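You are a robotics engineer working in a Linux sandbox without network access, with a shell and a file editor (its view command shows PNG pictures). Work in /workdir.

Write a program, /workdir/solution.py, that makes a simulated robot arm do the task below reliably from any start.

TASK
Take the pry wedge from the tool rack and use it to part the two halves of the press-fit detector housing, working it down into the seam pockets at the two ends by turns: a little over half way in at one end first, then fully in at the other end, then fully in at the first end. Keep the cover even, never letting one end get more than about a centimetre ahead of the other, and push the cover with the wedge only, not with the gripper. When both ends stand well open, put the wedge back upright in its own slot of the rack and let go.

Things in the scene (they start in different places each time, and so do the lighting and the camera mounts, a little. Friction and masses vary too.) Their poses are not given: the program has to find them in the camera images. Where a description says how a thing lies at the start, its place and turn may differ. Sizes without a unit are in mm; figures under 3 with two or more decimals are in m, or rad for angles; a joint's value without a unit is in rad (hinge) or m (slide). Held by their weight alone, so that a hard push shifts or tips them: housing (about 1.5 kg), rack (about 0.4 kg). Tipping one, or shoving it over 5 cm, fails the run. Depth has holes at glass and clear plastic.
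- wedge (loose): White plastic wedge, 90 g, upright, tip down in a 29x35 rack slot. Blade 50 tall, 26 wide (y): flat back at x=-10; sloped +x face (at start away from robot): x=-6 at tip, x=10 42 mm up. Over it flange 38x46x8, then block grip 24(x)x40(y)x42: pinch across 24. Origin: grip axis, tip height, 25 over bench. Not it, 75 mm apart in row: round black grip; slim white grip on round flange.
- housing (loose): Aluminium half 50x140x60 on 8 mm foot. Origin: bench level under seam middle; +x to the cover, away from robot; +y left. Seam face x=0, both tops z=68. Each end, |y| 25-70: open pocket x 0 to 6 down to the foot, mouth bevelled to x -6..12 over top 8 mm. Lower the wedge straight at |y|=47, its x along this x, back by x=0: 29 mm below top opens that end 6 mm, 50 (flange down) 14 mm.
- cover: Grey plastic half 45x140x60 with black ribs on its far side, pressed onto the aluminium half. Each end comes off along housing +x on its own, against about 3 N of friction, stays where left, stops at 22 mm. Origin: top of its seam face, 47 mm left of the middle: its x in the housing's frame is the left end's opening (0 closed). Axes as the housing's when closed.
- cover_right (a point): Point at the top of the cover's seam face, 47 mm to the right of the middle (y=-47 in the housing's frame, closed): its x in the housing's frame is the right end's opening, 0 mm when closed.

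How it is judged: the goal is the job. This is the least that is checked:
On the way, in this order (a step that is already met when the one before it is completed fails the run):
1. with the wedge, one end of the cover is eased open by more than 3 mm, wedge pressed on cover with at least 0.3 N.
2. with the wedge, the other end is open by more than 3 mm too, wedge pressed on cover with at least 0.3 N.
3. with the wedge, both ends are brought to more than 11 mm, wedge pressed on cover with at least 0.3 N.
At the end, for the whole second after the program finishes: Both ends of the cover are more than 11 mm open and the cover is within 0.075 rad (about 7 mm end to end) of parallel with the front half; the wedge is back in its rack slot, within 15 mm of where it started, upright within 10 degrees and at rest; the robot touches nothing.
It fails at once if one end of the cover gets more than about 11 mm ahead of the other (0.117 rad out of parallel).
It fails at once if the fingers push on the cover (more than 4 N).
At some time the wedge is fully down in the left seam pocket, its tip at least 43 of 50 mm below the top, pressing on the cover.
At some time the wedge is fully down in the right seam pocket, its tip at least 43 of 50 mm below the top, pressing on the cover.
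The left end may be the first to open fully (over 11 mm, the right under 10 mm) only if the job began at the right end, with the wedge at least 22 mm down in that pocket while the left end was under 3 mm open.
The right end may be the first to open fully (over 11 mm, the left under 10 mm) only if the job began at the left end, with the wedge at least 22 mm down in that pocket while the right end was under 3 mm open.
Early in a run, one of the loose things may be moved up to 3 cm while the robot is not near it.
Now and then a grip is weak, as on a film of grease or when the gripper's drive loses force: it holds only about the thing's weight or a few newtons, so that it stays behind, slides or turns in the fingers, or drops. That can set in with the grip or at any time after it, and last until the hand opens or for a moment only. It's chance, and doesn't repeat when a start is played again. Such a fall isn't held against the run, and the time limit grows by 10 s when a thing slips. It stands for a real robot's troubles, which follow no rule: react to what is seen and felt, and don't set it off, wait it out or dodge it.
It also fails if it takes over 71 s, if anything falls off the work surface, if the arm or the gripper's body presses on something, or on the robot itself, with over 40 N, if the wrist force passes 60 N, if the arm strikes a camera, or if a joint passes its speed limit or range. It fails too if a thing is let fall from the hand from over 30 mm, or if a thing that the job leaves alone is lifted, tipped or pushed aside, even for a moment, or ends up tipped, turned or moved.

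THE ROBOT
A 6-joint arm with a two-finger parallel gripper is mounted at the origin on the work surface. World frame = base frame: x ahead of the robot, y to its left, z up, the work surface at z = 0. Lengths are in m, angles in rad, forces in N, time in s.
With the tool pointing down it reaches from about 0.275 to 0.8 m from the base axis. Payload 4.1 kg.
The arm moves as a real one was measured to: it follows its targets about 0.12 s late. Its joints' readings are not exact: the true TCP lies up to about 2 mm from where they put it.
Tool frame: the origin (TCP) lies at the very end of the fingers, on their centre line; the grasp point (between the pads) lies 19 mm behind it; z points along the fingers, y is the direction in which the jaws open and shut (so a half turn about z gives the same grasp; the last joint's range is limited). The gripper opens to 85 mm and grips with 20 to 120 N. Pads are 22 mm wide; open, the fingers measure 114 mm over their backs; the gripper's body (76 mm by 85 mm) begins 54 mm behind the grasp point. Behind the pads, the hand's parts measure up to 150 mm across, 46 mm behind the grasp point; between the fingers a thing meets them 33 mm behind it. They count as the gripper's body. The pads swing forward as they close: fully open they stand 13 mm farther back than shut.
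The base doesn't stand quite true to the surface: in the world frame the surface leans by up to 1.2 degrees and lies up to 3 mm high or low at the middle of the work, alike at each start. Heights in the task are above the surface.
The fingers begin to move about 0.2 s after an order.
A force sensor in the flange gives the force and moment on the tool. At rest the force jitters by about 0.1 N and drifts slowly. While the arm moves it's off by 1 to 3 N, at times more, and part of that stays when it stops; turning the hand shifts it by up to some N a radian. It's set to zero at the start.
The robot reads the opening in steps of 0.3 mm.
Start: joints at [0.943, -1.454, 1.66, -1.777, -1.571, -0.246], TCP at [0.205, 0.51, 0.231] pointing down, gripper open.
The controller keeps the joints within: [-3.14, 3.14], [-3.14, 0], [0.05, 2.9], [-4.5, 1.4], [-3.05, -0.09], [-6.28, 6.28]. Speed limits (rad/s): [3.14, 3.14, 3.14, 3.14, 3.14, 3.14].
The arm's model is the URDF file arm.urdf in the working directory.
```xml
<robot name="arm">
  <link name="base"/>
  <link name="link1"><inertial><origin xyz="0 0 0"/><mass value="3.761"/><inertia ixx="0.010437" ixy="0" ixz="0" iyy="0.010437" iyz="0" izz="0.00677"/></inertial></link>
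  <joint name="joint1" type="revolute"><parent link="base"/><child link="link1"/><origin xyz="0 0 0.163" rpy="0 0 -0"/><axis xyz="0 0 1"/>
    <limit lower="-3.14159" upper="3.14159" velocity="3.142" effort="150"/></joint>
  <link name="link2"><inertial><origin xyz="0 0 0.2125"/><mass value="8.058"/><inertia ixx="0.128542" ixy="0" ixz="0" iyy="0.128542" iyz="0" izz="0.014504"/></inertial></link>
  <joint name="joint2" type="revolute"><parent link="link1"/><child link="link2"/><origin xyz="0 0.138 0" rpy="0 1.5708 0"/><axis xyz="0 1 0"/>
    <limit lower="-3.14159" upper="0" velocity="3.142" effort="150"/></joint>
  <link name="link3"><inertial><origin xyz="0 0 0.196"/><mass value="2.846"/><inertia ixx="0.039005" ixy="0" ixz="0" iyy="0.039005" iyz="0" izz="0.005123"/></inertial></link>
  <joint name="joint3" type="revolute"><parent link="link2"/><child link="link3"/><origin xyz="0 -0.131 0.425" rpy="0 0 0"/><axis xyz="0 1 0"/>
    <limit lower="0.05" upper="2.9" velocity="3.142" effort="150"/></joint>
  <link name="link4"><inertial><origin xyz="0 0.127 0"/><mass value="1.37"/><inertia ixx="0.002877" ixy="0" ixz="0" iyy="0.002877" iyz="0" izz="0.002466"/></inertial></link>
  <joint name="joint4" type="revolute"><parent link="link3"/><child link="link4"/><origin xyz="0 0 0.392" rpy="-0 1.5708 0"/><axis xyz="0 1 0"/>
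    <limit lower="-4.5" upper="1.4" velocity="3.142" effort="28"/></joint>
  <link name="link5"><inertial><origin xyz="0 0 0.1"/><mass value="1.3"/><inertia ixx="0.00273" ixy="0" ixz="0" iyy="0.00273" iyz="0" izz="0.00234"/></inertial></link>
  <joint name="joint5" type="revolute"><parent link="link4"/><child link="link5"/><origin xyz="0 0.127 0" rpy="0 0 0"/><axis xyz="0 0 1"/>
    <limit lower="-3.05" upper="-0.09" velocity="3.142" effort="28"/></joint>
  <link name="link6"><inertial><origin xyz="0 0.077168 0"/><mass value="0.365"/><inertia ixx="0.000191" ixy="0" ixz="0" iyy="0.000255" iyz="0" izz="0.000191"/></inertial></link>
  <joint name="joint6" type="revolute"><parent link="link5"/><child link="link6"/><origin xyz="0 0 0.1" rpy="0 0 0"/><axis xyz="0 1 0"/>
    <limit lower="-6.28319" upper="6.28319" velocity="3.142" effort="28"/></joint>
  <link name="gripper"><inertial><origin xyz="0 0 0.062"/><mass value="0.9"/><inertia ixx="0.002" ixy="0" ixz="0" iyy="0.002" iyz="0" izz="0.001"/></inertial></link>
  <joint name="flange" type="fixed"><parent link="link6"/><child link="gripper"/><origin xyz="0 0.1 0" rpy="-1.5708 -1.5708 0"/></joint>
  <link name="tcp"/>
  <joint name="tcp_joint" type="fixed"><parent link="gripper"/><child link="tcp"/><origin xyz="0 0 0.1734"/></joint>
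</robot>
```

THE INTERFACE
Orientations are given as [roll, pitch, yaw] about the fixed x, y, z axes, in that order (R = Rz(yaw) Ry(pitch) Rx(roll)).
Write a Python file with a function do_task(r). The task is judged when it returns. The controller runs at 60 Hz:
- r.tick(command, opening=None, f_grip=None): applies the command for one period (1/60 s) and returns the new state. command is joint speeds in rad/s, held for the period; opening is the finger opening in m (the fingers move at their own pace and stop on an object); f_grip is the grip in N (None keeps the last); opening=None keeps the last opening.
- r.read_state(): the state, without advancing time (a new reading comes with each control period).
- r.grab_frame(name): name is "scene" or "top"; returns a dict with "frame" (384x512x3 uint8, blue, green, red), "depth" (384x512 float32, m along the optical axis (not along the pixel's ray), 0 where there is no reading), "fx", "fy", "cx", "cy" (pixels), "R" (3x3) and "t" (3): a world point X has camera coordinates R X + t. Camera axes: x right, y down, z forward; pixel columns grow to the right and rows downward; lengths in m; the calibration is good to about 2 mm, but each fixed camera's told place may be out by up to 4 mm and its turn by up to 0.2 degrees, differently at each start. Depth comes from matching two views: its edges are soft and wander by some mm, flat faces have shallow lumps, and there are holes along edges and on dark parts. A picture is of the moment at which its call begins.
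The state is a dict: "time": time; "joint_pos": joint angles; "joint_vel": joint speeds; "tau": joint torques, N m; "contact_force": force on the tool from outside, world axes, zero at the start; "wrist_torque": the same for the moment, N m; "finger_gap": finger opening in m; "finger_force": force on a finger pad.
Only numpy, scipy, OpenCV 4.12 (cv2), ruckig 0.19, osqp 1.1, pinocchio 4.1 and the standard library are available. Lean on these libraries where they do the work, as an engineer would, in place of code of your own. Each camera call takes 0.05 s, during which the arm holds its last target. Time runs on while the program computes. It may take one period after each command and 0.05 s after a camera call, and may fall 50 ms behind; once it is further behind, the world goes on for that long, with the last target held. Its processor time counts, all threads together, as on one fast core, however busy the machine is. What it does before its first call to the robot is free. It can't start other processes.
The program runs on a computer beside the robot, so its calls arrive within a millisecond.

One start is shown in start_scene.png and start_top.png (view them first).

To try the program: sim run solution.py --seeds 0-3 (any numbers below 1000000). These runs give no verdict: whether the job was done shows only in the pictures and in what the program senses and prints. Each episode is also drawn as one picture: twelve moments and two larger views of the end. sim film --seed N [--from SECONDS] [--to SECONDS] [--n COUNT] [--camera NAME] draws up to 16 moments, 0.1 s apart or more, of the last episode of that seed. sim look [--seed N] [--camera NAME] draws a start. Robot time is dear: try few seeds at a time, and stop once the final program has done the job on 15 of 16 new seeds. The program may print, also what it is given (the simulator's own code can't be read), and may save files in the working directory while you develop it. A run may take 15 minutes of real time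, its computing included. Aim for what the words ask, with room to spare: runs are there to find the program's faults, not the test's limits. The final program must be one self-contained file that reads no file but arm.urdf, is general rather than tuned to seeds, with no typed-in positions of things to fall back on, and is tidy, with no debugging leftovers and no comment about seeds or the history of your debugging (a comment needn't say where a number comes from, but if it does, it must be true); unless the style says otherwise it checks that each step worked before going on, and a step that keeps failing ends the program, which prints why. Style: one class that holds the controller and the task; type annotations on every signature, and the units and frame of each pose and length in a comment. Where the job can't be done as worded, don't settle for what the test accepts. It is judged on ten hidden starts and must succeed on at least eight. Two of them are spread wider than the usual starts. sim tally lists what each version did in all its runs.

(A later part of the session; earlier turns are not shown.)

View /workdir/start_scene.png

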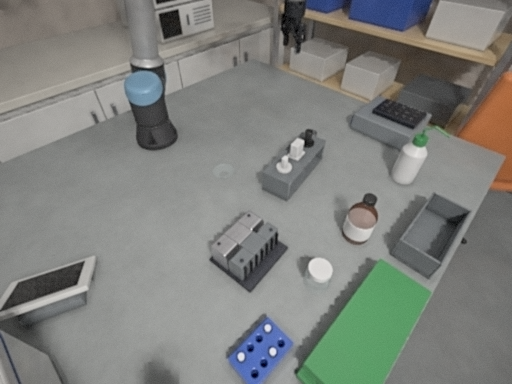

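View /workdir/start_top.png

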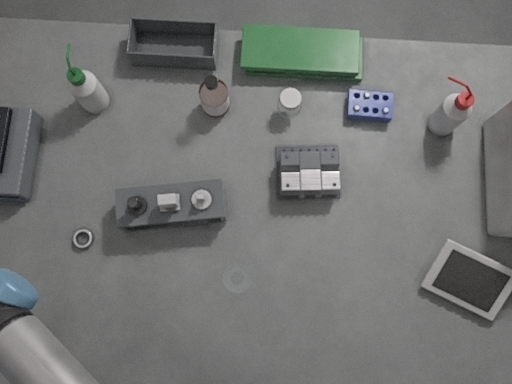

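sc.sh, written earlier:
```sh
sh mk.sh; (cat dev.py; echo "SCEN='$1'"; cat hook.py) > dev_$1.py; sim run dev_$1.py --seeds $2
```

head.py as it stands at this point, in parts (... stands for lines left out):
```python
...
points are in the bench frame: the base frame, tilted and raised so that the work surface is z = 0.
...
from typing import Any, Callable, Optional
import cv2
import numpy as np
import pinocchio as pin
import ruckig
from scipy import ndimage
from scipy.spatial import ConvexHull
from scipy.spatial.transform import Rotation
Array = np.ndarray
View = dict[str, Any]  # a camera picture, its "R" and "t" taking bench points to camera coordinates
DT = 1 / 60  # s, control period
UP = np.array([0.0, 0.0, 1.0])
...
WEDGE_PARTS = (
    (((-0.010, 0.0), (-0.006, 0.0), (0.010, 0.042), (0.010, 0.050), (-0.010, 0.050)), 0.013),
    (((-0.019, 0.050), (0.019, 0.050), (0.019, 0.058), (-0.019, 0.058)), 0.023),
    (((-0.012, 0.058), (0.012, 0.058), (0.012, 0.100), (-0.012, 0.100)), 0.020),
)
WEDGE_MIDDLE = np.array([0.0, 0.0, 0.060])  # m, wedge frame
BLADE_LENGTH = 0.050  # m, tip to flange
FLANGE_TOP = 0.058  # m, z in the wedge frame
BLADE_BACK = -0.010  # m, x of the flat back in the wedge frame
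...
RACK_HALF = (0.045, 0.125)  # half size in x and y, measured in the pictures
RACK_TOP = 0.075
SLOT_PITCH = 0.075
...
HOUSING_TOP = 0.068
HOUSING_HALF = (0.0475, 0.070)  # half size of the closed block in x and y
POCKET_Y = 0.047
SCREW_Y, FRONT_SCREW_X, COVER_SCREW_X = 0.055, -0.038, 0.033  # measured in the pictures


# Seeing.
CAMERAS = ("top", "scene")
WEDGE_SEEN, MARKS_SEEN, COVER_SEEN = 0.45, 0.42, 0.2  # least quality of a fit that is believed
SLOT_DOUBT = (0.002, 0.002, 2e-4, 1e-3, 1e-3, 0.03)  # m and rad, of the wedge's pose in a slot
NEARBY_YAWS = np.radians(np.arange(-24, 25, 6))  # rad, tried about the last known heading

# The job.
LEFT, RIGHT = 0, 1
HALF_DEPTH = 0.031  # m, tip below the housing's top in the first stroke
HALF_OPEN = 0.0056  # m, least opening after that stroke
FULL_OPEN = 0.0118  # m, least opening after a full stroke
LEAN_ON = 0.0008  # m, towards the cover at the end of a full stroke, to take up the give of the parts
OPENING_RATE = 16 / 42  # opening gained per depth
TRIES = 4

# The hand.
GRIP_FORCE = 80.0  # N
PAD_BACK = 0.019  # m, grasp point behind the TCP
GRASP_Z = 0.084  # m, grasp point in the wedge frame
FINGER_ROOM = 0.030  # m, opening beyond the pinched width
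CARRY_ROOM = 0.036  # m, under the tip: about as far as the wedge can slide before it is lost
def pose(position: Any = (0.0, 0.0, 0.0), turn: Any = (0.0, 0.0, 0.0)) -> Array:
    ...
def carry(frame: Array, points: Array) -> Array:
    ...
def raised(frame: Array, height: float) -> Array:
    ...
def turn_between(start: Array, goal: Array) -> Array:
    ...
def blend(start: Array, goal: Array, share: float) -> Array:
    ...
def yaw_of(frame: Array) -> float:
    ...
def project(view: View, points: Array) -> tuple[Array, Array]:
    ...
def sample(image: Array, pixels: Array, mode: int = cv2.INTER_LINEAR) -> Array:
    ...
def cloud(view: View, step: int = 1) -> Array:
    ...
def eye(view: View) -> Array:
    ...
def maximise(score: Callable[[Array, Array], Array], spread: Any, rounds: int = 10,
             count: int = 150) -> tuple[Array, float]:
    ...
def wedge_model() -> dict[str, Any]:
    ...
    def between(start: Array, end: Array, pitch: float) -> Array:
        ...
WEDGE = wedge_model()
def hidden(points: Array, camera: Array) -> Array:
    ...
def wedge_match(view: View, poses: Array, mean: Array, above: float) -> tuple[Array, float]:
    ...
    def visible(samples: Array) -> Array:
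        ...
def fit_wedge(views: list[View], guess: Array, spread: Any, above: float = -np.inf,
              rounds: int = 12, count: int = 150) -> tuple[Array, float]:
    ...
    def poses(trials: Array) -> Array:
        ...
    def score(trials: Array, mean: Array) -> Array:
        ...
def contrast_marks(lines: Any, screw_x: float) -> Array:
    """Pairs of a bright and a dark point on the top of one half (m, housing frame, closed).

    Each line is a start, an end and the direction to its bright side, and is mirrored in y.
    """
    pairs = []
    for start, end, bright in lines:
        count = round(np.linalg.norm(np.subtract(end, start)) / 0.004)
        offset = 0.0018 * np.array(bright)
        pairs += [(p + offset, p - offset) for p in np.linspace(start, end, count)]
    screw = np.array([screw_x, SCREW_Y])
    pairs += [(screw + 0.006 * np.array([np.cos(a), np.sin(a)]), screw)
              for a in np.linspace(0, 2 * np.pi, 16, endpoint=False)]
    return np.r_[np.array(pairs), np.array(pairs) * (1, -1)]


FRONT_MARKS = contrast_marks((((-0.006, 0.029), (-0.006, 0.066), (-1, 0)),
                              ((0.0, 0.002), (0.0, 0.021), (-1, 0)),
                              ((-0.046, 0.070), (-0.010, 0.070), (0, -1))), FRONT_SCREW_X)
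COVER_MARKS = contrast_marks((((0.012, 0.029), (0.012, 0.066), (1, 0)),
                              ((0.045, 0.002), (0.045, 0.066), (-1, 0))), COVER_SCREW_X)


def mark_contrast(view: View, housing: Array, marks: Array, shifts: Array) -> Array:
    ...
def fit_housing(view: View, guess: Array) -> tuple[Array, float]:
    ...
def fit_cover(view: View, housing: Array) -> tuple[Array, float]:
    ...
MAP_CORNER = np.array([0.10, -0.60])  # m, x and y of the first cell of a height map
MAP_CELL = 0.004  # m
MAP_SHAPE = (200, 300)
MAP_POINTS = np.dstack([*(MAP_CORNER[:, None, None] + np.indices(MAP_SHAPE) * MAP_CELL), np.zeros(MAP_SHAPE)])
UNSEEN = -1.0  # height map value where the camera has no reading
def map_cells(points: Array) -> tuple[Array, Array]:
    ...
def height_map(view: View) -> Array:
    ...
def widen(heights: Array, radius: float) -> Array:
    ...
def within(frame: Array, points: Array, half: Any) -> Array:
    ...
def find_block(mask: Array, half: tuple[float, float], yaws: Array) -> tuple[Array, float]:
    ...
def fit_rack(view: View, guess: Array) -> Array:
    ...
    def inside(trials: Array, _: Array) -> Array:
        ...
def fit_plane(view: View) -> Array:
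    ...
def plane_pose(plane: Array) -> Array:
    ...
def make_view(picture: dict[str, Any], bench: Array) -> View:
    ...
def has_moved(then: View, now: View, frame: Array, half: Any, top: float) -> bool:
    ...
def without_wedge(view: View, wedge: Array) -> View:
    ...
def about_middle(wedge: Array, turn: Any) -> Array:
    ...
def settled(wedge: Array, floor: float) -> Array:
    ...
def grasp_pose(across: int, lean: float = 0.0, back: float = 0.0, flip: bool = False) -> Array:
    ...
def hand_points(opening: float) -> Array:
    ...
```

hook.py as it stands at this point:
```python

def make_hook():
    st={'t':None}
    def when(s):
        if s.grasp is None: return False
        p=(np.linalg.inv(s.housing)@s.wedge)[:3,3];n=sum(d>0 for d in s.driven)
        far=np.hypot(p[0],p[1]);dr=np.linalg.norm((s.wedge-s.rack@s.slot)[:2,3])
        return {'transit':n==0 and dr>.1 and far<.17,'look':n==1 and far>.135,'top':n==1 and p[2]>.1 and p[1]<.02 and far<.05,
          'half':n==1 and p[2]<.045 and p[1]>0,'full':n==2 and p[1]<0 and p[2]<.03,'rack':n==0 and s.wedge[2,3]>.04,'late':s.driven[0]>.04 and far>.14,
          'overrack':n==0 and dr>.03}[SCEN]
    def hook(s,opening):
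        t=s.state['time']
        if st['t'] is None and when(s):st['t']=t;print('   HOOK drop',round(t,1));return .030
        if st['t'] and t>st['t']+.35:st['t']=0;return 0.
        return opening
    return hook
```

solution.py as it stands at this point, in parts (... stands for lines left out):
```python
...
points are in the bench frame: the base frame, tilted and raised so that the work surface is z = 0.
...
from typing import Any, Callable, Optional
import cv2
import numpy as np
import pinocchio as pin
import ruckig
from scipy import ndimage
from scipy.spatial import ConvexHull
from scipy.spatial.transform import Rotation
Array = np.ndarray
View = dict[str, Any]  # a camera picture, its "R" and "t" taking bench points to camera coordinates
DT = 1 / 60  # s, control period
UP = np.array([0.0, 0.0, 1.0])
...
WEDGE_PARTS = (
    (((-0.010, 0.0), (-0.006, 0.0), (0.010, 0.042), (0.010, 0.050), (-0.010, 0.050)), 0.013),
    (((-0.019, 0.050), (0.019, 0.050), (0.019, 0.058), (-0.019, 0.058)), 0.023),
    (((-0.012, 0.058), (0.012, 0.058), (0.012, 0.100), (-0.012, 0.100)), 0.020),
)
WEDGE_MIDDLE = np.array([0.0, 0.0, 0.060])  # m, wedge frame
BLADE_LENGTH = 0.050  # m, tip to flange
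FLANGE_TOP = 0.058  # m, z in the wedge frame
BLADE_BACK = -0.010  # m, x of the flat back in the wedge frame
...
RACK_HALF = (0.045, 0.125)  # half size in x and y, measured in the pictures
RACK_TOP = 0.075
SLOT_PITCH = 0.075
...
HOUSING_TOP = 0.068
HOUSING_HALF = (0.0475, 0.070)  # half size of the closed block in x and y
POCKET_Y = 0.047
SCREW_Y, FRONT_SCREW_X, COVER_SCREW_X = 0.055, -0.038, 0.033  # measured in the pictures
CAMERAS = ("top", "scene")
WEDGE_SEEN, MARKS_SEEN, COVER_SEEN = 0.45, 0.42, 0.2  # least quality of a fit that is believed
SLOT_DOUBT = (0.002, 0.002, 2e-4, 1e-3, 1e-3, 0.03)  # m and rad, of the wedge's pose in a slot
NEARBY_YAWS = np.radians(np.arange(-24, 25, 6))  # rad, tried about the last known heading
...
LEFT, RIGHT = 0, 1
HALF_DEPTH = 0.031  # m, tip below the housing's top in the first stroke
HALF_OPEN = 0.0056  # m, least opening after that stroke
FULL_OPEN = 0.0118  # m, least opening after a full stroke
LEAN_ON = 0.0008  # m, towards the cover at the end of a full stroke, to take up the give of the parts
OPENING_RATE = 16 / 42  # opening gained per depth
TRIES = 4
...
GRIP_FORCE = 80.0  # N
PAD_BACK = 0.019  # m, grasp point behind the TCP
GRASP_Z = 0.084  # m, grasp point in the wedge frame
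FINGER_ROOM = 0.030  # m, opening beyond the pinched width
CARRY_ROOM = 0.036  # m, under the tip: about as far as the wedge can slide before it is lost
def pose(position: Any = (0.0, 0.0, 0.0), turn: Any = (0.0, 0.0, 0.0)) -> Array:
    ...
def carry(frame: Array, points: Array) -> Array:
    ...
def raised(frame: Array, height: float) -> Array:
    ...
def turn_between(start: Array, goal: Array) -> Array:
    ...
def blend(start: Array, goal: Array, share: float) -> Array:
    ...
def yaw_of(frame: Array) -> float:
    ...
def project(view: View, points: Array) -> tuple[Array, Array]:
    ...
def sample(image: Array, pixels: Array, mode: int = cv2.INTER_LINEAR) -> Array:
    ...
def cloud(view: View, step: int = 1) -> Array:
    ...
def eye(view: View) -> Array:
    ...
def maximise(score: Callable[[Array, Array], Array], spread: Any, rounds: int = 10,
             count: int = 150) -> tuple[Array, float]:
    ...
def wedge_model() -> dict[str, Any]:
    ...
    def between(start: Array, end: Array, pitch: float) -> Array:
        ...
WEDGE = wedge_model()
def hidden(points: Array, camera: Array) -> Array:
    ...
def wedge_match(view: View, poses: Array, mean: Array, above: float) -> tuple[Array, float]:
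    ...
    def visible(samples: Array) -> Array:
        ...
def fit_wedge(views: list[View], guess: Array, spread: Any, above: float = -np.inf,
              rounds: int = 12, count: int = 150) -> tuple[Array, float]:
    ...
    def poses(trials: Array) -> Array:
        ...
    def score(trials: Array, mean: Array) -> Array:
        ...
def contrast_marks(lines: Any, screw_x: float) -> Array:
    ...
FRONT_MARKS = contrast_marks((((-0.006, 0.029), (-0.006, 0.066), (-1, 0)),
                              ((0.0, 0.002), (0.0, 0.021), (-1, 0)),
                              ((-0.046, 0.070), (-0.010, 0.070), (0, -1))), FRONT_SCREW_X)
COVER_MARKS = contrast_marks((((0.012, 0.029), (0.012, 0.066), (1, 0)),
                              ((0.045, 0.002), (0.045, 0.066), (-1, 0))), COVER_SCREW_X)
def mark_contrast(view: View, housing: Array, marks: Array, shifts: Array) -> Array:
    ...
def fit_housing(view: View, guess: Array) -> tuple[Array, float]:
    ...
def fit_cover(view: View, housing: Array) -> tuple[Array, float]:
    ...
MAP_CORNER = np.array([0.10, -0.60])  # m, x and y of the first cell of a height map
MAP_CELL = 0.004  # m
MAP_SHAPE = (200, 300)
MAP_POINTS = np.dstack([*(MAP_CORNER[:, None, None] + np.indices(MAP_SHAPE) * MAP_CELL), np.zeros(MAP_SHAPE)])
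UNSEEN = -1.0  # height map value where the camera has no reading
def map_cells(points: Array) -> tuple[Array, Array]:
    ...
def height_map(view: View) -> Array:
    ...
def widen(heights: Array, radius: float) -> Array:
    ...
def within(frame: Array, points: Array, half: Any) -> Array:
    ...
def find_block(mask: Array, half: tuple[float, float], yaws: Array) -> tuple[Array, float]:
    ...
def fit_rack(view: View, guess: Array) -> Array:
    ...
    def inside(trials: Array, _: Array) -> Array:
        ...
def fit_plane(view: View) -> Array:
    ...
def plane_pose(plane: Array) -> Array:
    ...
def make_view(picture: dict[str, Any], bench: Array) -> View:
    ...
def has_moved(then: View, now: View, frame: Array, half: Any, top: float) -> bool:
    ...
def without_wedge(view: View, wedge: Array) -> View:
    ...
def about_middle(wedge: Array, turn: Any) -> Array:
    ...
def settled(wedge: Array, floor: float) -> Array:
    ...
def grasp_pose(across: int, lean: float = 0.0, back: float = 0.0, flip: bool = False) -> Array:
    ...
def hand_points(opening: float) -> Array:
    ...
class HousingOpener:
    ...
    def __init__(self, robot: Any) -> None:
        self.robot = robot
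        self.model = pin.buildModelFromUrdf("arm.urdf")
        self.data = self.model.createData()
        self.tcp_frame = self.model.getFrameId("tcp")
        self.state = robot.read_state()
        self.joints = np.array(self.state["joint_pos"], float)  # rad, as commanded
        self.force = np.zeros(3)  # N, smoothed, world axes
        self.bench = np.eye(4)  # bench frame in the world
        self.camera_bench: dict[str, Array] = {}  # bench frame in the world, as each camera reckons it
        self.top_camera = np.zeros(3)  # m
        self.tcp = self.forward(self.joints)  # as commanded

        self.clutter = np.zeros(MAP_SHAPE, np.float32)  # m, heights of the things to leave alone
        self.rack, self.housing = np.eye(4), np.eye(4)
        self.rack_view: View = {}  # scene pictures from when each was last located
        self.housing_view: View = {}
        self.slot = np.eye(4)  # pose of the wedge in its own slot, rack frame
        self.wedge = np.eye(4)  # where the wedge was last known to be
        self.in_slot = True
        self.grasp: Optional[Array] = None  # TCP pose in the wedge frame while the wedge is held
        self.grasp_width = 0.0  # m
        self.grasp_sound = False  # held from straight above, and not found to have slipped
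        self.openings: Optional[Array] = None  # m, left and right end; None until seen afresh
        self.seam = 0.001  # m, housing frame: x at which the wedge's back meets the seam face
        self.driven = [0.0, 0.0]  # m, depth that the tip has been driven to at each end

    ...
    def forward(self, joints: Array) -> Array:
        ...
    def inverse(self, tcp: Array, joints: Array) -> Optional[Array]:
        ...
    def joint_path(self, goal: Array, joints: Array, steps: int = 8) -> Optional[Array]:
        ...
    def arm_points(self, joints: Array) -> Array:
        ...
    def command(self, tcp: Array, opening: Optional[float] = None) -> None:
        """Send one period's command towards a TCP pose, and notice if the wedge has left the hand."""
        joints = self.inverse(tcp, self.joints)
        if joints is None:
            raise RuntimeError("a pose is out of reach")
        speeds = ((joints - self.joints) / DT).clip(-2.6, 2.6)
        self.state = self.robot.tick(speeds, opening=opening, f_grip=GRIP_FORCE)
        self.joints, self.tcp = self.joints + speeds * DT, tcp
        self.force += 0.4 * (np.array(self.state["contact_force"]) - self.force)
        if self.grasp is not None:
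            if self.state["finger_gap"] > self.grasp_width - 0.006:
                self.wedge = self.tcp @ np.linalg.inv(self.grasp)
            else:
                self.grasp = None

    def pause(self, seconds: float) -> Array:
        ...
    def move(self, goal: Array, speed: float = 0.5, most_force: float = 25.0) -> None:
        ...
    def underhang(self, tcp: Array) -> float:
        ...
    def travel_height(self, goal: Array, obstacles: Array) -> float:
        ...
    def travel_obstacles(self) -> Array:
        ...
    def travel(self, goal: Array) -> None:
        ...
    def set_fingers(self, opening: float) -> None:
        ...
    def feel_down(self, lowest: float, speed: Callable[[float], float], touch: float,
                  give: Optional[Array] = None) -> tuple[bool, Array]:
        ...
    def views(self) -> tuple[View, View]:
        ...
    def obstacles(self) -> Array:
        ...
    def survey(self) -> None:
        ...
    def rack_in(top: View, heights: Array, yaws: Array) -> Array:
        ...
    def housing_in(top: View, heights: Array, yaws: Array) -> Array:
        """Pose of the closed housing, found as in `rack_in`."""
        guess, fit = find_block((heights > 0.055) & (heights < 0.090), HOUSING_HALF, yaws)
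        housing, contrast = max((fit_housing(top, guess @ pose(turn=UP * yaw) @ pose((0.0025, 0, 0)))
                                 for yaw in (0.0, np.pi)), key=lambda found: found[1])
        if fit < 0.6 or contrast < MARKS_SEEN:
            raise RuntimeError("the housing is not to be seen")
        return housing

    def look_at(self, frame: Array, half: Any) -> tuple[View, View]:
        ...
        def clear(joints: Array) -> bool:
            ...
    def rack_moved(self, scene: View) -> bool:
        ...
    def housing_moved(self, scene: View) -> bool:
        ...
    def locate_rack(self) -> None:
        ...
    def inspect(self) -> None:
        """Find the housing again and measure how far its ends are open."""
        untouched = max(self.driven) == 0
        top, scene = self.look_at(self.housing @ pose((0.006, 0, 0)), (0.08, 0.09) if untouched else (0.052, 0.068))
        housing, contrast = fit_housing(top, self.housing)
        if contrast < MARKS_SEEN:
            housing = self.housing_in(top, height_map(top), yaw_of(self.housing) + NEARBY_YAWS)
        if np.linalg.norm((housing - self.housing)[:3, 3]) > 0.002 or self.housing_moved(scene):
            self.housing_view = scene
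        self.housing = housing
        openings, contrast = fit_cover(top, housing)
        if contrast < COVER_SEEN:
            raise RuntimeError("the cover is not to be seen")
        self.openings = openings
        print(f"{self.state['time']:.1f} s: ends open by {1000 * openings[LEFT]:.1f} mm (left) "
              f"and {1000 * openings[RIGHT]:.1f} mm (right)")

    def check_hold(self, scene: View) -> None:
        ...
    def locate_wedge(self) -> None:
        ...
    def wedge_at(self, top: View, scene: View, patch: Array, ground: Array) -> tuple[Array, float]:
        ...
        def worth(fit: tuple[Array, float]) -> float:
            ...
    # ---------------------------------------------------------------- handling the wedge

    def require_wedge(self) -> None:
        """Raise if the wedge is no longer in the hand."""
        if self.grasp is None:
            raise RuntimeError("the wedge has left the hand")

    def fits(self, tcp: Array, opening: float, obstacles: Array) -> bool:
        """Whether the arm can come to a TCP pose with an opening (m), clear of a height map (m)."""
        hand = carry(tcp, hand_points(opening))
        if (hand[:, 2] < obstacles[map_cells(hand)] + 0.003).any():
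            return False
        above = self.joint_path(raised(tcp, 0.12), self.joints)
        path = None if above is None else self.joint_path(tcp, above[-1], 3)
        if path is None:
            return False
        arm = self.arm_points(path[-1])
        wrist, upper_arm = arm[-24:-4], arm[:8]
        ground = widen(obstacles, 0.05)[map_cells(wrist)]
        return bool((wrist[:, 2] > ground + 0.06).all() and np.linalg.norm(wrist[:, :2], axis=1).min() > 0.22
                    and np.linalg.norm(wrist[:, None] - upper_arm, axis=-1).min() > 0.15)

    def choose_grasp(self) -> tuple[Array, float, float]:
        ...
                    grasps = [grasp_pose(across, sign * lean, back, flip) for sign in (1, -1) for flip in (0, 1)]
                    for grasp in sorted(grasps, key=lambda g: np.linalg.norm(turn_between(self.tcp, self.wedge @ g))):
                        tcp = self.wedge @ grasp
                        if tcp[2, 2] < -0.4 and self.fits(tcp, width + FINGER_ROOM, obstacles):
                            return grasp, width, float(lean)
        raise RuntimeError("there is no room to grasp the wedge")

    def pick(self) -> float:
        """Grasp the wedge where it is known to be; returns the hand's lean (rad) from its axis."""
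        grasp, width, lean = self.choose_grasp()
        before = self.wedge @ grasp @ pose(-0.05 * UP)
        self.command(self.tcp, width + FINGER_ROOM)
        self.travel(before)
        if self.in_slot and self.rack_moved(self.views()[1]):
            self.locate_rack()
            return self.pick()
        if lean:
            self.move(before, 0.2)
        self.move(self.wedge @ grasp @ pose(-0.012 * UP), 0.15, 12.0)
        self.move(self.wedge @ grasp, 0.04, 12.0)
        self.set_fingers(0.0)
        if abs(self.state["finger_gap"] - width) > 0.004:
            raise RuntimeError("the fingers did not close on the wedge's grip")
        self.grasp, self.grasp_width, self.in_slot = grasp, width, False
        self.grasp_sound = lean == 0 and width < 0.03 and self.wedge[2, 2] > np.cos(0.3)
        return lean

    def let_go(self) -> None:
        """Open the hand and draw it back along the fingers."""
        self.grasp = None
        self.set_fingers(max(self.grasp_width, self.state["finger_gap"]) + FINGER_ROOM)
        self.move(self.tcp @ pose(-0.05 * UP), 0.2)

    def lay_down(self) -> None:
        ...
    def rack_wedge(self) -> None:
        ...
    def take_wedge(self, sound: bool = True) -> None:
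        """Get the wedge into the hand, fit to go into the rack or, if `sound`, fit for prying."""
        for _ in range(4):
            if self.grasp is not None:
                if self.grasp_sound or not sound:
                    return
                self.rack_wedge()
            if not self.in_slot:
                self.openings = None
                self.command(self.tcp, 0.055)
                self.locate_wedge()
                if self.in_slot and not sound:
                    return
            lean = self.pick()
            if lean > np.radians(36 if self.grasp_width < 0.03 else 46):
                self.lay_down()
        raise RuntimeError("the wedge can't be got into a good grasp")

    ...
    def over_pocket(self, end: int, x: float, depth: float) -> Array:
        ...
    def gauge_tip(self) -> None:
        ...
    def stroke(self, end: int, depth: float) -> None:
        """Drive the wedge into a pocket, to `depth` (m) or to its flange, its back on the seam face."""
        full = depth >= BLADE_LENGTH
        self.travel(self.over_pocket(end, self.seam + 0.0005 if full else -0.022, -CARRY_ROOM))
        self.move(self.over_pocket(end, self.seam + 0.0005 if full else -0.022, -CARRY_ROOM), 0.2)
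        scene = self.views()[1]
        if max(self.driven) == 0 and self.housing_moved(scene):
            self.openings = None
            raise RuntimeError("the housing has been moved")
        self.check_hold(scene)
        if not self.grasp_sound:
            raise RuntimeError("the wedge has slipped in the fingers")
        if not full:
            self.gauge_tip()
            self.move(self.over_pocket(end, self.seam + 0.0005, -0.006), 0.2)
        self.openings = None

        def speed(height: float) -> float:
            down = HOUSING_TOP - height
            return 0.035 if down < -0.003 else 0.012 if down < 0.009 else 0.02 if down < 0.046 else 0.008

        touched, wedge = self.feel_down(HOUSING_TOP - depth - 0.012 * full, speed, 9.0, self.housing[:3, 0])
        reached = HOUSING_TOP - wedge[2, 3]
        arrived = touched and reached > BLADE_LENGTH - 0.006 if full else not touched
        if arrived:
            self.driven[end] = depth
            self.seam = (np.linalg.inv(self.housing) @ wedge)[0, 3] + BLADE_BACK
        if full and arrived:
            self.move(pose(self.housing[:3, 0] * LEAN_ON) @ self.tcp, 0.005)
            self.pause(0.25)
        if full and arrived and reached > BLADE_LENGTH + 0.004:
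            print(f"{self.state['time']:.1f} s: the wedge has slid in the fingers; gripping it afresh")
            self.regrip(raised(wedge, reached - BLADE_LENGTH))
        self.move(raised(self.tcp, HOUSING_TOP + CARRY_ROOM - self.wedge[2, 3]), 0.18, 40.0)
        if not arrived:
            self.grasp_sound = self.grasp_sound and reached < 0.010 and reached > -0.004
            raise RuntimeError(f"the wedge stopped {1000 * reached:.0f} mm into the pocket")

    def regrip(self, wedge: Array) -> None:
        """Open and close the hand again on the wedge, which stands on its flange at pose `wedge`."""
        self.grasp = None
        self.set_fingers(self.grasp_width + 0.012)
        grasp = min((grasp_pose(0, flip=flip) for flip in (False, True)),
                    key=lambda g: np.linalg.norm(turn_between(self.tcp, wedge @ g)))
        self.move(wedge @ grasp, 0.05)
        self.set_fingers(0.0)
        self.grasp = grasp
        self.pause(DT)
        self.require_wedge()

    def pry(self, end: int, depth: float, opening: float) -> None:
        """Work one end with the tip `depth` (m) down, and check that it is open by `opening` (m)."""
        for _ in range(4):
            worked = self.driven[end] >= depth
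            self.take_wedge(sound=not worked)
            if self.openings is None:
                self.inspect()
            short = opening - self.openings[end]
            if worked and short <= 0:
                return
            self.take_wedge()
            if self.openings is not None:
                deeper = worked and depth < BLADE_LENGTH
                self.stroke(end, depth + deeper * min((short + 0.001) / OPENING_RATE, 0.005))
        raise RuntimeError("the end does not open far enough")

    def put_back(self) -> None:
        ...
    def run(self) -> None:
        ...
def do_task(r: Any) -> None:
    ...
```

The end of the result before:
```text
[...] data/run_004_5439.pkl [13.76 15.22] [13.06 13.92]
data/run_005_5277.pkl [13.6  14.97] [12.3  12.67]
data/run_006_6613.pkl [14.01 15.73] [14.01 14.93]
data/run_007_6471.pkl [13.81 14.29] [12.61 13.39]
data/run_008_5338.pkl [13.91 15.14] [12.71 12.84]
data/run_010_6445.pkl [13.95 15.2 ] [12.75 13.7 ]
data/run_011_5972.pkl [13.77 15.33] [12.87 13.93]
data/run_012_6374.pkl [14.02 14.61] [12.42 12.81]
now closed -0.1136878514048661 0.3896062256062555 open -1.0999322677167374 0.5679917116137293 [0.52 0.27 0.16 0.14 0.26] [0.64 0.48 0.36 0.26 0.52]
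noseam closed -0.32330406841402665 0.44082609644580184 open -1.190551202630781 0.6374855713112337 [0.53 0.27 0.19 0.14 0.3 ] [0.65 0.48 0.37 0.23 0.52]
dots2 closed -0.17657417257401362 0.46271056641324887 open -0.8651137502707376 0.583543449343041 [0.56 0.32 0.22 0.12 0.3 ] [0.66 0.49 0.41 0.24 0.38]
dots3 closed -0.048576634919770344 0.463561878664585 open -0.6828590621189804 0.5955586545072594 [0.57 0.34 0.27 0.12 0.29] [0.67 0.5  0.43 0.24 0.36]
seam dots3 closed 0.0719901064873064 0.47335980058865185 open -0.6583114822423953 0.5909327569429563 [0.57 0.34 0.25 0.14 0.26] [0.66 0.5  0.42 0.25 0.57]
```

```bash
cd /workdir; sed -i '/^for nm,f,kf/,$d' t8.py; cat >> t8.py <<'E'
def dot(v,H,x,y):
    m=np.array([((x+.006*np.cos(a),y+.006*np.sin(a)),(x+.0012*np.cos(a),y+.0012*np.sin(a))) for a in np.linspace(0,6.283,12,endpoint=False)])
    g=np.mgrid[-.003:.0031:.0002,-.003:.0031:.0003,0:1].reshape(3,-1).T;s=S.mark_contrast(v,H,m,g);return g[s.argmax(),:2]+(x,y),s.max()
E=[]
for v,H,tr in cases:
    o,_=S.fit_cover(v,H)
    f=[dot(v,H,-.038,y) for y in(.055,-.055)];c=[dot(v,H,.033+oo,y) for oo,y in zip(o,(.055,-.055))]
    fx=np.array([a[0][0] for a in f])*1e3;cx=np.array([a[0][0] for a in c])*1e3
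    print(fx,cx-tr,cx-fx-tr,np.array([a[1] for a in f+c]),o*1e3-tr,np.array([a[0][1] for a in f+c])*1e3)
E
OMP_NUM_THREADS=1 python3 t8.py | tail -24
```

```text
[-38.4 -38.6] [33.   33.23] [71.4  71.83] [0.62 0.62 0.49 0.5 ] [-0.   -0.17] [ 54.4 -55.9  54.1 -56.5]
[-38.6 -38. ] [32.3 32.5] [70.9 70.5] [0.62 0.62 0.5  0.49] [-0.1 -0.7] [ 54.4 -55.3  53.5 -56.8]
[-38.  -36.8] [33.17 34.91] [71.17 71.71] [0.67 0.62 0.47 0.5 ] [-0.03  1.51] [ 56.2 -54.4  57.4 -53.5]
[-38.2 -37.6] [33.8 33.7] [72.  71.3] [0.67 0.63 0.47 0.49] [-1.  -0.9] [ 55.  -55.9  53.8 -56.5]
[-38.  -37.6] [33.48 33.7 ] [71.48 71.3 ] [0.65 0.66 0.48 0.47] [-0.72 -0.3 ] [ 55.3 -54.4  55.3 -54.1]
[-37.4 -39. ] [33.3 32.8] [70.7 71.8] [0.65 0.66 0.47 0.48] [-1.1 -1.4] [ 55.6 -54.1  53.5 -56.2]
[-37.4 -37.8] [33.42 33.52] [70.82 71.32] [0.6  0.62 0.4  0.33] [-0.38 -0.08] [ 55.  -55.3  54.4 -55.3]
[-37.6 -38.2] [33.8 32.8] [71.4 71. ] [0.6  0.62 0.34 0.35] [-0.2 -0.6] [ 54.7 -55.6  53.2 -57.1]
[-37.  -37.4] [33.94 33.86] [70.94 71.26] [0.61 0.61 0.48 0.47] [0.34 0.46] [ 54.4 -55.6  54.7 -56.2]
[-38.  -38.4] [33.1 33.5] [71.1 71.9] [0.63 0.63 0.49 0.49] [-0.7 -1.3] [ 55.3 -55.6  53.2 -56.5]
[-37.2 -37.6] [34.15 33.05] [71.35 70.65] [0.64 0.62 0.41 0.38] [-0.05 -0.75] [ 55.3 -53.8  55.6 -54.7]
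[-37.8 -37.6] [33.3 32.1] [71.1 69.7] [0.67 0.64 0.42 0.38] [-1.3 -2.3] [ 55.3 -53.8  55.9 -54.4]
[-37.6 -37.8] [34.1  33.48] [71.7  71.28] [0.63 0.59 0.44 0.43] [ 0.3  -0.52] [ 55.3 -55.3  56.2 -55. ]
[-38.  -37.8] [34.2 33.6] [72.2 71.4] [0.61 0.6  0.48 0.4 ] [-0.  -0.8] [ 55.3 -54.7  54.7 -55.6]
[-38.2 -37.6] [33.51 33.8 ] [71.71 71.4 ] [0.66 0.66 0.47 0.46] [-0.69 -0.4 ] [ 55.3 -54.4  55.3 -54.4]
[-37.8 -38. ] [33.2 33.5] [71.  71.5] [0.65 0.65 0.47 0.47] [-1.2 -0.9] [ 55.6 -54.1  53.8 -55.6]
[-38.8 -37.8] [32.07 32.87] [70.87 70.67] [0.64 0.66 0.41 0.42] [-0.53 -0.13] [ 55.  -55.9  54.4 -55.9]
[-38.4 -38.4] [31.2 31.5] [69.6 69.9] [0.64 0.65 0.42 0.43] [-1.2 -2.3] [ 54.4 -55.9  53.8 -56.8]
[-37.8 -37.6] [33.18 33.12] [70.98 70.72] [0.62 0.61 0.54 0.48] [-0.42 -0.08] [ 54.4 -55.6  54.4 -55.3]
[-38.2 -39. ] [33.  32.7] [71.2 71.7] [0.58 0.58 0.48 0.49] [-1.2 -1.5] [ 54.1 -55.9  52.9 -57.1]
[-36.8 -36.8] [33.43 33.95] [70.23 70.75] [0.65 0.68 0.45 0.43] [0.43 0.55] [ 55.3 -55.3  55.3 -54.7]
[-37.  -38.2] [33.1 33. ] [70.1 71.2] [0.68 0.69 0.49 0.47] [-0.9 -1.4] [ 55.3 -55.   54.1 -55. ]
[-37.2 -37.4] [33.23 33.24] [70.43 70.64] [0.66 0.67 0.43 0.37] [0.03 0.04] [ 55.6 -54.1  55.6 -53.8]
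[-38.  -37.2] [32.4 32.4] [70.4 69.6] [0.66 0.67 0.44 0.39] [-1.6 -1.8] [ 55.6 -54.1  55.9 -54.4]
```

```bash
cd /workdir; python3 - <<'E'
s=open('head.py').read()
s=s.replace("LEAN_ON = 0.0008  # m, towards the cover at the end of a full stroke, to take up the give of the parts\n","").replace("OPENING_RATE = 16 / 42  # opening gained per depth\n","")
s=s.replace("HALF_DEPTH = 0.031","HALF_DEPTH = 0.030").replace("HALF_OPEN = 0.0056","HALF_OPEN = 0.0052").replace("FULL_OPEN = 0.0118","FULL_OPEN = 0.0115")
s=s.replace("np.linspace(0, 2 * np.pi, 16, endpoint=False)","np.linspace(0, 2 * np.pi, 40, endpoint=False)")
s=s.replace("                              ((0.0, 0.002), (0.0, 0.021), (-1, 0)),\n","")
s=s.replace("WEDGE_SEEN, MARKS_SEEN, COVER_SEEN = 0.45, 0.42, 0.2  # least quality of a fit that is believed","WEDGE_SEEN, HOUSING_SEEN, COVER_SEEN = 0.45, 0.3, 0.2  # least quality of a fit that is believed\nHOUSING_SURE = 0.48  # least quality at which a fit near the last known pose needs no wider search")
open('head.py','w').write(s)
s=open('body.py').read()
s=s.replace('''        housing, contrast = max((fit_housing(top, guess @ pose(turn=UP * yaw) @ pose((0.0025, 0, 0)))
                                 for yaw in (0.0, np.pi)), key=lambda found: found[1])
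        if fit < 0.6 or contrast < MARKS_SEEN:''','''        found, reverse = (fit_housing(top, guess @ pose(turn=UP * yaw) @ pose((0.0025, 0, 0))) for yaw in (0.0, np.pi))
        housing, contrast = reverse if reverse[1] > found[1] + 0.12 else found
        if fit < 0.6 or contrast < HOUSING_SEEN:''')
s=s.replace("        if contrast < MARKS_SEEN:\n","        if contrast < HOUSING_SURE or np.linalg.norm((housing - self.housing)[:3, 3]) > 0.006:\n")
s=s.replace('''        if full and arrived:
            self.move(pose(self.housing[:3, 0] * LEAN_ON) @ self.tcp, 0.005)
            self.pause(0.25)
''','')
s=s.replace("self.seam + 0.0005","self.seam").replace("self.seam = 0.001 ","self.seam = 0.0005 ")
s=s.replace('''        self.travel(self.over_pocket(end, self.seam if full else -0.022, -CARRY_ROOM))
        self.move(self.over_pocket(end, self.seam if full else -0.022, -CARRY_ROOM), 0.2)
''','''        above = self.over_pocket(end, self.seam if full else -0.022, -CARRY_ROOM)
        self.travel(above)
        self.move(above, 0.2)
''')
s=s.replace('''        if not self.grasp_sound:
            raise RuntimeError("the wedge has slipped in the fingers")
''','''        if not self.grasp_sound:
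            raise RuntimeError("the wedge has slipped in the fingers")
        if self.grip_weak():
            self.grasp_sound = False
            raise RuntimeError("the grip has lost its force")
''')
s=s.replace("arrived = touched and reached > BLADE_LENGTH - 0.006 if full else not touched","arrived = (touched and reached > 0.014) if full else not touched")
s=s.replace('''        if full and arrived and reached > BLADE_LENGTH + 0.004:
            print(f"{self.state['time']:.1f} s: the wedge has slid in the fingers; gripping it afresh")''','''        if full and arrived and (abs(reached - BLADE_LENGTH) > 0.004 or self.grip_weak()):
            print(f"{self.state['time']:.1f} s: the grip has given way; gripping afresh in the pocket")''')
s=s.replace("self.grasp_sound and reached < 0.010 and reached > -0.004","self.grasp_sound and -0.004 < reached < 0.010")
s=s.replace('''        self.grasp = None
        self.set_fingers(self.grasp_width + 0.012)''','''        self.grasp, self.wedge = None, wedge
        self.set_fingers(self.grasp_width + 0.016)''')
s=s.replace('''        self.move(wedge @ grasp, 0.05)
        self.set_fingers(0.0)
        self.grasp = grasp
        self.pause(DT)
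        self.require_wedge()
''','''        self.move(wedge @ grasp, 0.04, 12.0)
        self.close_on(grasp, self.grasp_width)
''')
s=s.replace('''        self.set_fingers(0.0)
        if abs(self.state["finger_gap"] - width) > 0.004:
            raise RuntimeError("the fingers did not close on the wedge's grip")
        self.grasp, self.grasp_width, self.in_slot = grasp, width, False
''','''        self.close_on(grasp, width)
''')
s=s.replace('''        if lean:
            self.move(before, 0.2)
''','''        self.in_slot = False
        if self.tcp[2, 2] > -0.99:
            self.move(before, 0.2)
''')
s=s.replace('''    def pick(self)''','''    def close_on(self, grasp: Array, width: float) -> None:
        """Close the hand, at `grasp` in the wedge frame, and check that it pinches `width` (m) firmly."""
        self.set_fingers(0.0)
        if abs(self.state["finger_gap"] - width) > 0.004:
            raise RuntimeError("the fingers did not close on the wedge's grip")
        if self.grip_weak():
            raise RuntimeError("the fingers closed without force")
        self.grasp, self.grasp_width = grasp, width

    def pick(self)''')
s=s.replace('''    def fits(self''','''    def grip_weak(self) -> bool:
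        """Whether the pads press with far less than the force ordered."""
        return bool(self.state["finger_force"] < GRIP_FORCE / 4)

    def fits(self''')
s=s.replace('''self.state["finger_gap"] > self.grasp_width - 0.006''','''self.state["finger_gap"] > 0.016''')
s=s.replace("                self.command(self.tcp, 0.055)\n","                self.set_fingers(max(0.054, self.state[\"finger_gap\"]))\n")
s=s.replace('''            short = opening - self.openings[end]
            if worked and short <= 0:''','''            if worked and self.openings[end] >= opening:''')
s=s.replace('''                deeper = worked and depth < BLADE_LENGTH
                self.stroke(end, depth + deeper * min((short + 0.001) / OPENING_RATE, 0.005))''','''                self.stroke(end, min(depth + 0.002 * worked, BLADE_LENGTH))''')
open('body.py','w').write(s)
s=open('hook.py').read()
s=s.replace("'overrack':","'slide':n==1 and far>.1,'slide0':n==0 and dr>.1,'overrack':").replace("return .030","return .030 if SCEN[:5]!='slide' else .026").replace("st['t']+.35","st['t']+(.35 if SCEN[:5]!='slide' else .07)")
open('hook.py','w').write(s)
E
sh sc.sh top 13;  sh sc.sh transit 14-15; sh sc.sh slide 16
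```

```text
seed 13: stopped at 71.00 s: out of time (71.0 s, 1.37 s of it while the program computed)
  peaks (forces smoothed over 0.04 s; joint_speed as a share of its limit): {'wrist_N': 17.12, 'joint_speed': 0.62}
  printed:
       grasp 0.0 0.024 0
    5.7 s: ends open by -0.2 mm (left) and -0.7 mm (right)
       feel 8.8 True [-12.   47.   68.5]
       feel 13.4 False [ 6. 47. 38.]
       HOOK drop 14.3
    15.1 s: ends open by 5.8 mm (left) and -0.5 mm (right)
       wedge 16.7 [ 577. -240.   27.] up [-0.   -1.   -0.07] inslot False [ 263.2 -337.7    2.1]
       grasp 16.7 0.024 70
       feel 25.2 True [ 152.1 -124.6   22.1]
       wedge 28.3 [ 659. -274.   23.] up [-0. -1. -0.] inslot False [ 347.7 -310.2   -2. ]
       grasp 28.3 0.024 35
       feel 39.0 True [ 34.4 333.9  26.8]
       wedge 42.1 [596. 191.  24.] up [-0.03  0.01  1.  ] inslot True [-2.1  2.9 -0.8]
       grasp 42.1 0.024 0
    45.4 s: ends open by 5.7 mm (left) and -0.4 mm (right)
       feel 53.6 True [  5.  -47.3  18.1]
    55.2 s: ends open by 5.9 mm (left) and 12.7 mm (right)
       feel 61.4 True [ 5.1 46.9 17.9]
    63.2 s: ends open by 12.7 mm (left) and 13.1 mm (right)
       feel 69.1 True [ 36.1 332.6  24.5]
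       low grip [(14.7, 0), (14.9, 0)]
       data/run_014_5971.pkl
seed 13 drawn, picture: /workdir/pics/film_25_13.png
1 run
seed 14: ran (63.69 s, 2.06 s of it while the program computed)
  peaks (forces smoothed over 0.04 s; joint_speed as a share of its limit): {'wrist_N': 18.48, 'joint_speed': 0.63}
  printed:
       grasp 0.0 0.024 0
    5.8 s: ends open by -0.8 mm (left) and -1.5 mm (right)
       HOOK drop 6.4
    7.1 s: ease the left end: the wedge has slipped in the fingers
    8.4 s: ease the left end: the wedge has left the hand
       wedge 10.5 [ 428. -100.   27.] up [ 0.   -1.   -0.07] inslot False [-273.5  -42.6    2.1]
       grasp 10.5 0.024 70
       feel 19.9 True [ 58.3 252.6  21.9]
       wedge 23.1 [526. -19.  27.] up [-0.   -1.   -0.07] inslot False [-153.9   -0.8    2.1]
       grasp 23.1 0.024 35
       feel 34.0 True [209.5 283.1  25.5]
       wedge 37.0 [673.  36.  24.] up [-0.03 -0.02  1.  ] inslot True [ 3.1  0.7 -1.2]
       grasp 37.0 0.024 0
    41.9 s: ends open by -0.8 mm (left) and -1.4 mm (right)
    44.4 s: ease the left end: the wedge has slipped in the fingers
       feel 49.2 True [209.4 283.3  25.8]
       wedge 52.2 [670.  34.  24.] up [0.02 0.02 1.  ] inslot True [-0.8  0.  -1.1]
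       grasp 52.2 0.024 0
    57.0 s: ends open by -0.7 mm (left) and -1.5 mm (right)
       feel 60.4 True [-12.1  47.   66.9]
       feel 61.8 True [10.5 46.8 67.6]
    62.3 s: ease the left end: the wedge stopped 0 mm into the pocket
    Giving up: could not ease the left end.
       low grip [(6.7, 0), (6.9, 0)]
       data/run_015_6457.pkl
seed 15: ran (70.33 s, 1.58 s of it while the program computed)
  peaks (forces smoothed over 0.04 s; joint_speed as a share of its limit): {'wrist_N': 16.88, 'joint_speed': 0.63}
  printed:
       grasp 0.0 0.024 0
    4.1 s: ends open by -0.5 mm (left) and -0.3 mm (right)
       HOOK drop 5.4
    6.3 s: ease the left end: the wedge has left the hand
       wedge 8.0 [637. 422.  27.] up [-0.    1.   -0.07] inslot False [298.1 380.    2.1]
       grasp 8.0 0.024 70
       feel 16.1 True [ 18.4 177.1  23.5]
       wedge 19.4 [657. 351.  23.] up [0. 1. 0.] inslot False [289.4 306.1  -2. ]
       grasp 19.4 0.024 35
       feel 29.7 True [ -40.5 -235.2   25.5]
       wedge 32.8 [511. -43.  23.] up [0.02 0.01 1.  ] inslot True [ 3.3 -0.9 -2.2]
       grasp 32.8 0.024 0
    35.9 s: ends open by -0.6 mm (left) and -0.2 mm (right)
       feel 40.4 True [-12.   47.   65.7]
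       feel 43.5 False [10.2 47.  38. ]
    45.2 s: ends open by 6.1 mm (left) and -0.1 mm (right)
       feel 51.4 True [ 10.6 -46.9  18.1]
    53.1 s: ends open by 6.1 mm (left) and 14.1 mm (right)
       feel 59.6 True [10.7 47.1 17.9]
    61.4 s: ends open by 13.6 mm (left) and 14.6 mm (right)
       feel 66.1 True [ -41.1 -236.1   25.5]
       wedge 68.7 [508. -42.  24.] up [-0.    0.02  1.  ] inslot True [ 1.1  0.8 -1.4]
    68.7 s: both ends are open and the wedge is back in its slot.
       low grip [(5.7, 0), (5.9, 0)]
       data/run_016_5360.pkl
seed 14 drawn, picture: /workdir/pics/film_27_14.png
seed 15 drawn, picture: /workdir/pics/film_27_15.png
2 run
seed 16: ran (20.59 s, 1.68 s of it while the program computed)
  peaks (forces smoothed over 0.04 s; joint_speed as a share of its limit): {'wrist_N': 8.71, 'joint_speed': 0.52}
  printed:
       grasp 0.0 0.024 0
    3.7 s: ends open by -1.0 mm (left) and -0.3 mm (right)
       feel 8.7 True [-12.   47.   68.1]
       feel 12.0 False [10.6 47.  38. ]
       HOOK drop 13.2
    13.6 s: ends open by 5.9 mm (left) and -0.7 mm (right)
       wedge 15.3 [ 672. -340.   28.] up [-0.99 -0.   -0.16] inslot False [ 183.3 -547.2    3.3]
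    15.3 s: open the right end: there is no room to grasp the wedge
       wedge 16.9 [ 672. -340.   28.] up [-0.99  0.   -0.16] inslot False [ 183.1 -547.3    3.3]
    16.9 s: open the right end: there is no room to grasp the wedge
       wedge 17.9 [ 671. -340.   28.] up [-0.99  0.   -0.16] inslot False [ 182.9 -547.4    3.3]
    17.9 s: open the right end: there is no room to grasp the wedge
       wedge 18.9 [ 672. -340.   28.] up [-0.99 -0.   -0.16] inslot False [ 183.7 -547.     3.3]
    18.9 s: open the right end: there is no room to grasp the wedge
    Giving up: could not open the right end.
       low grip [(13.5, 0)]
       data/run_017_5119.pkl
seed 16 drawn, picture: /workdir/pics/film_28_16.png
1 run
```

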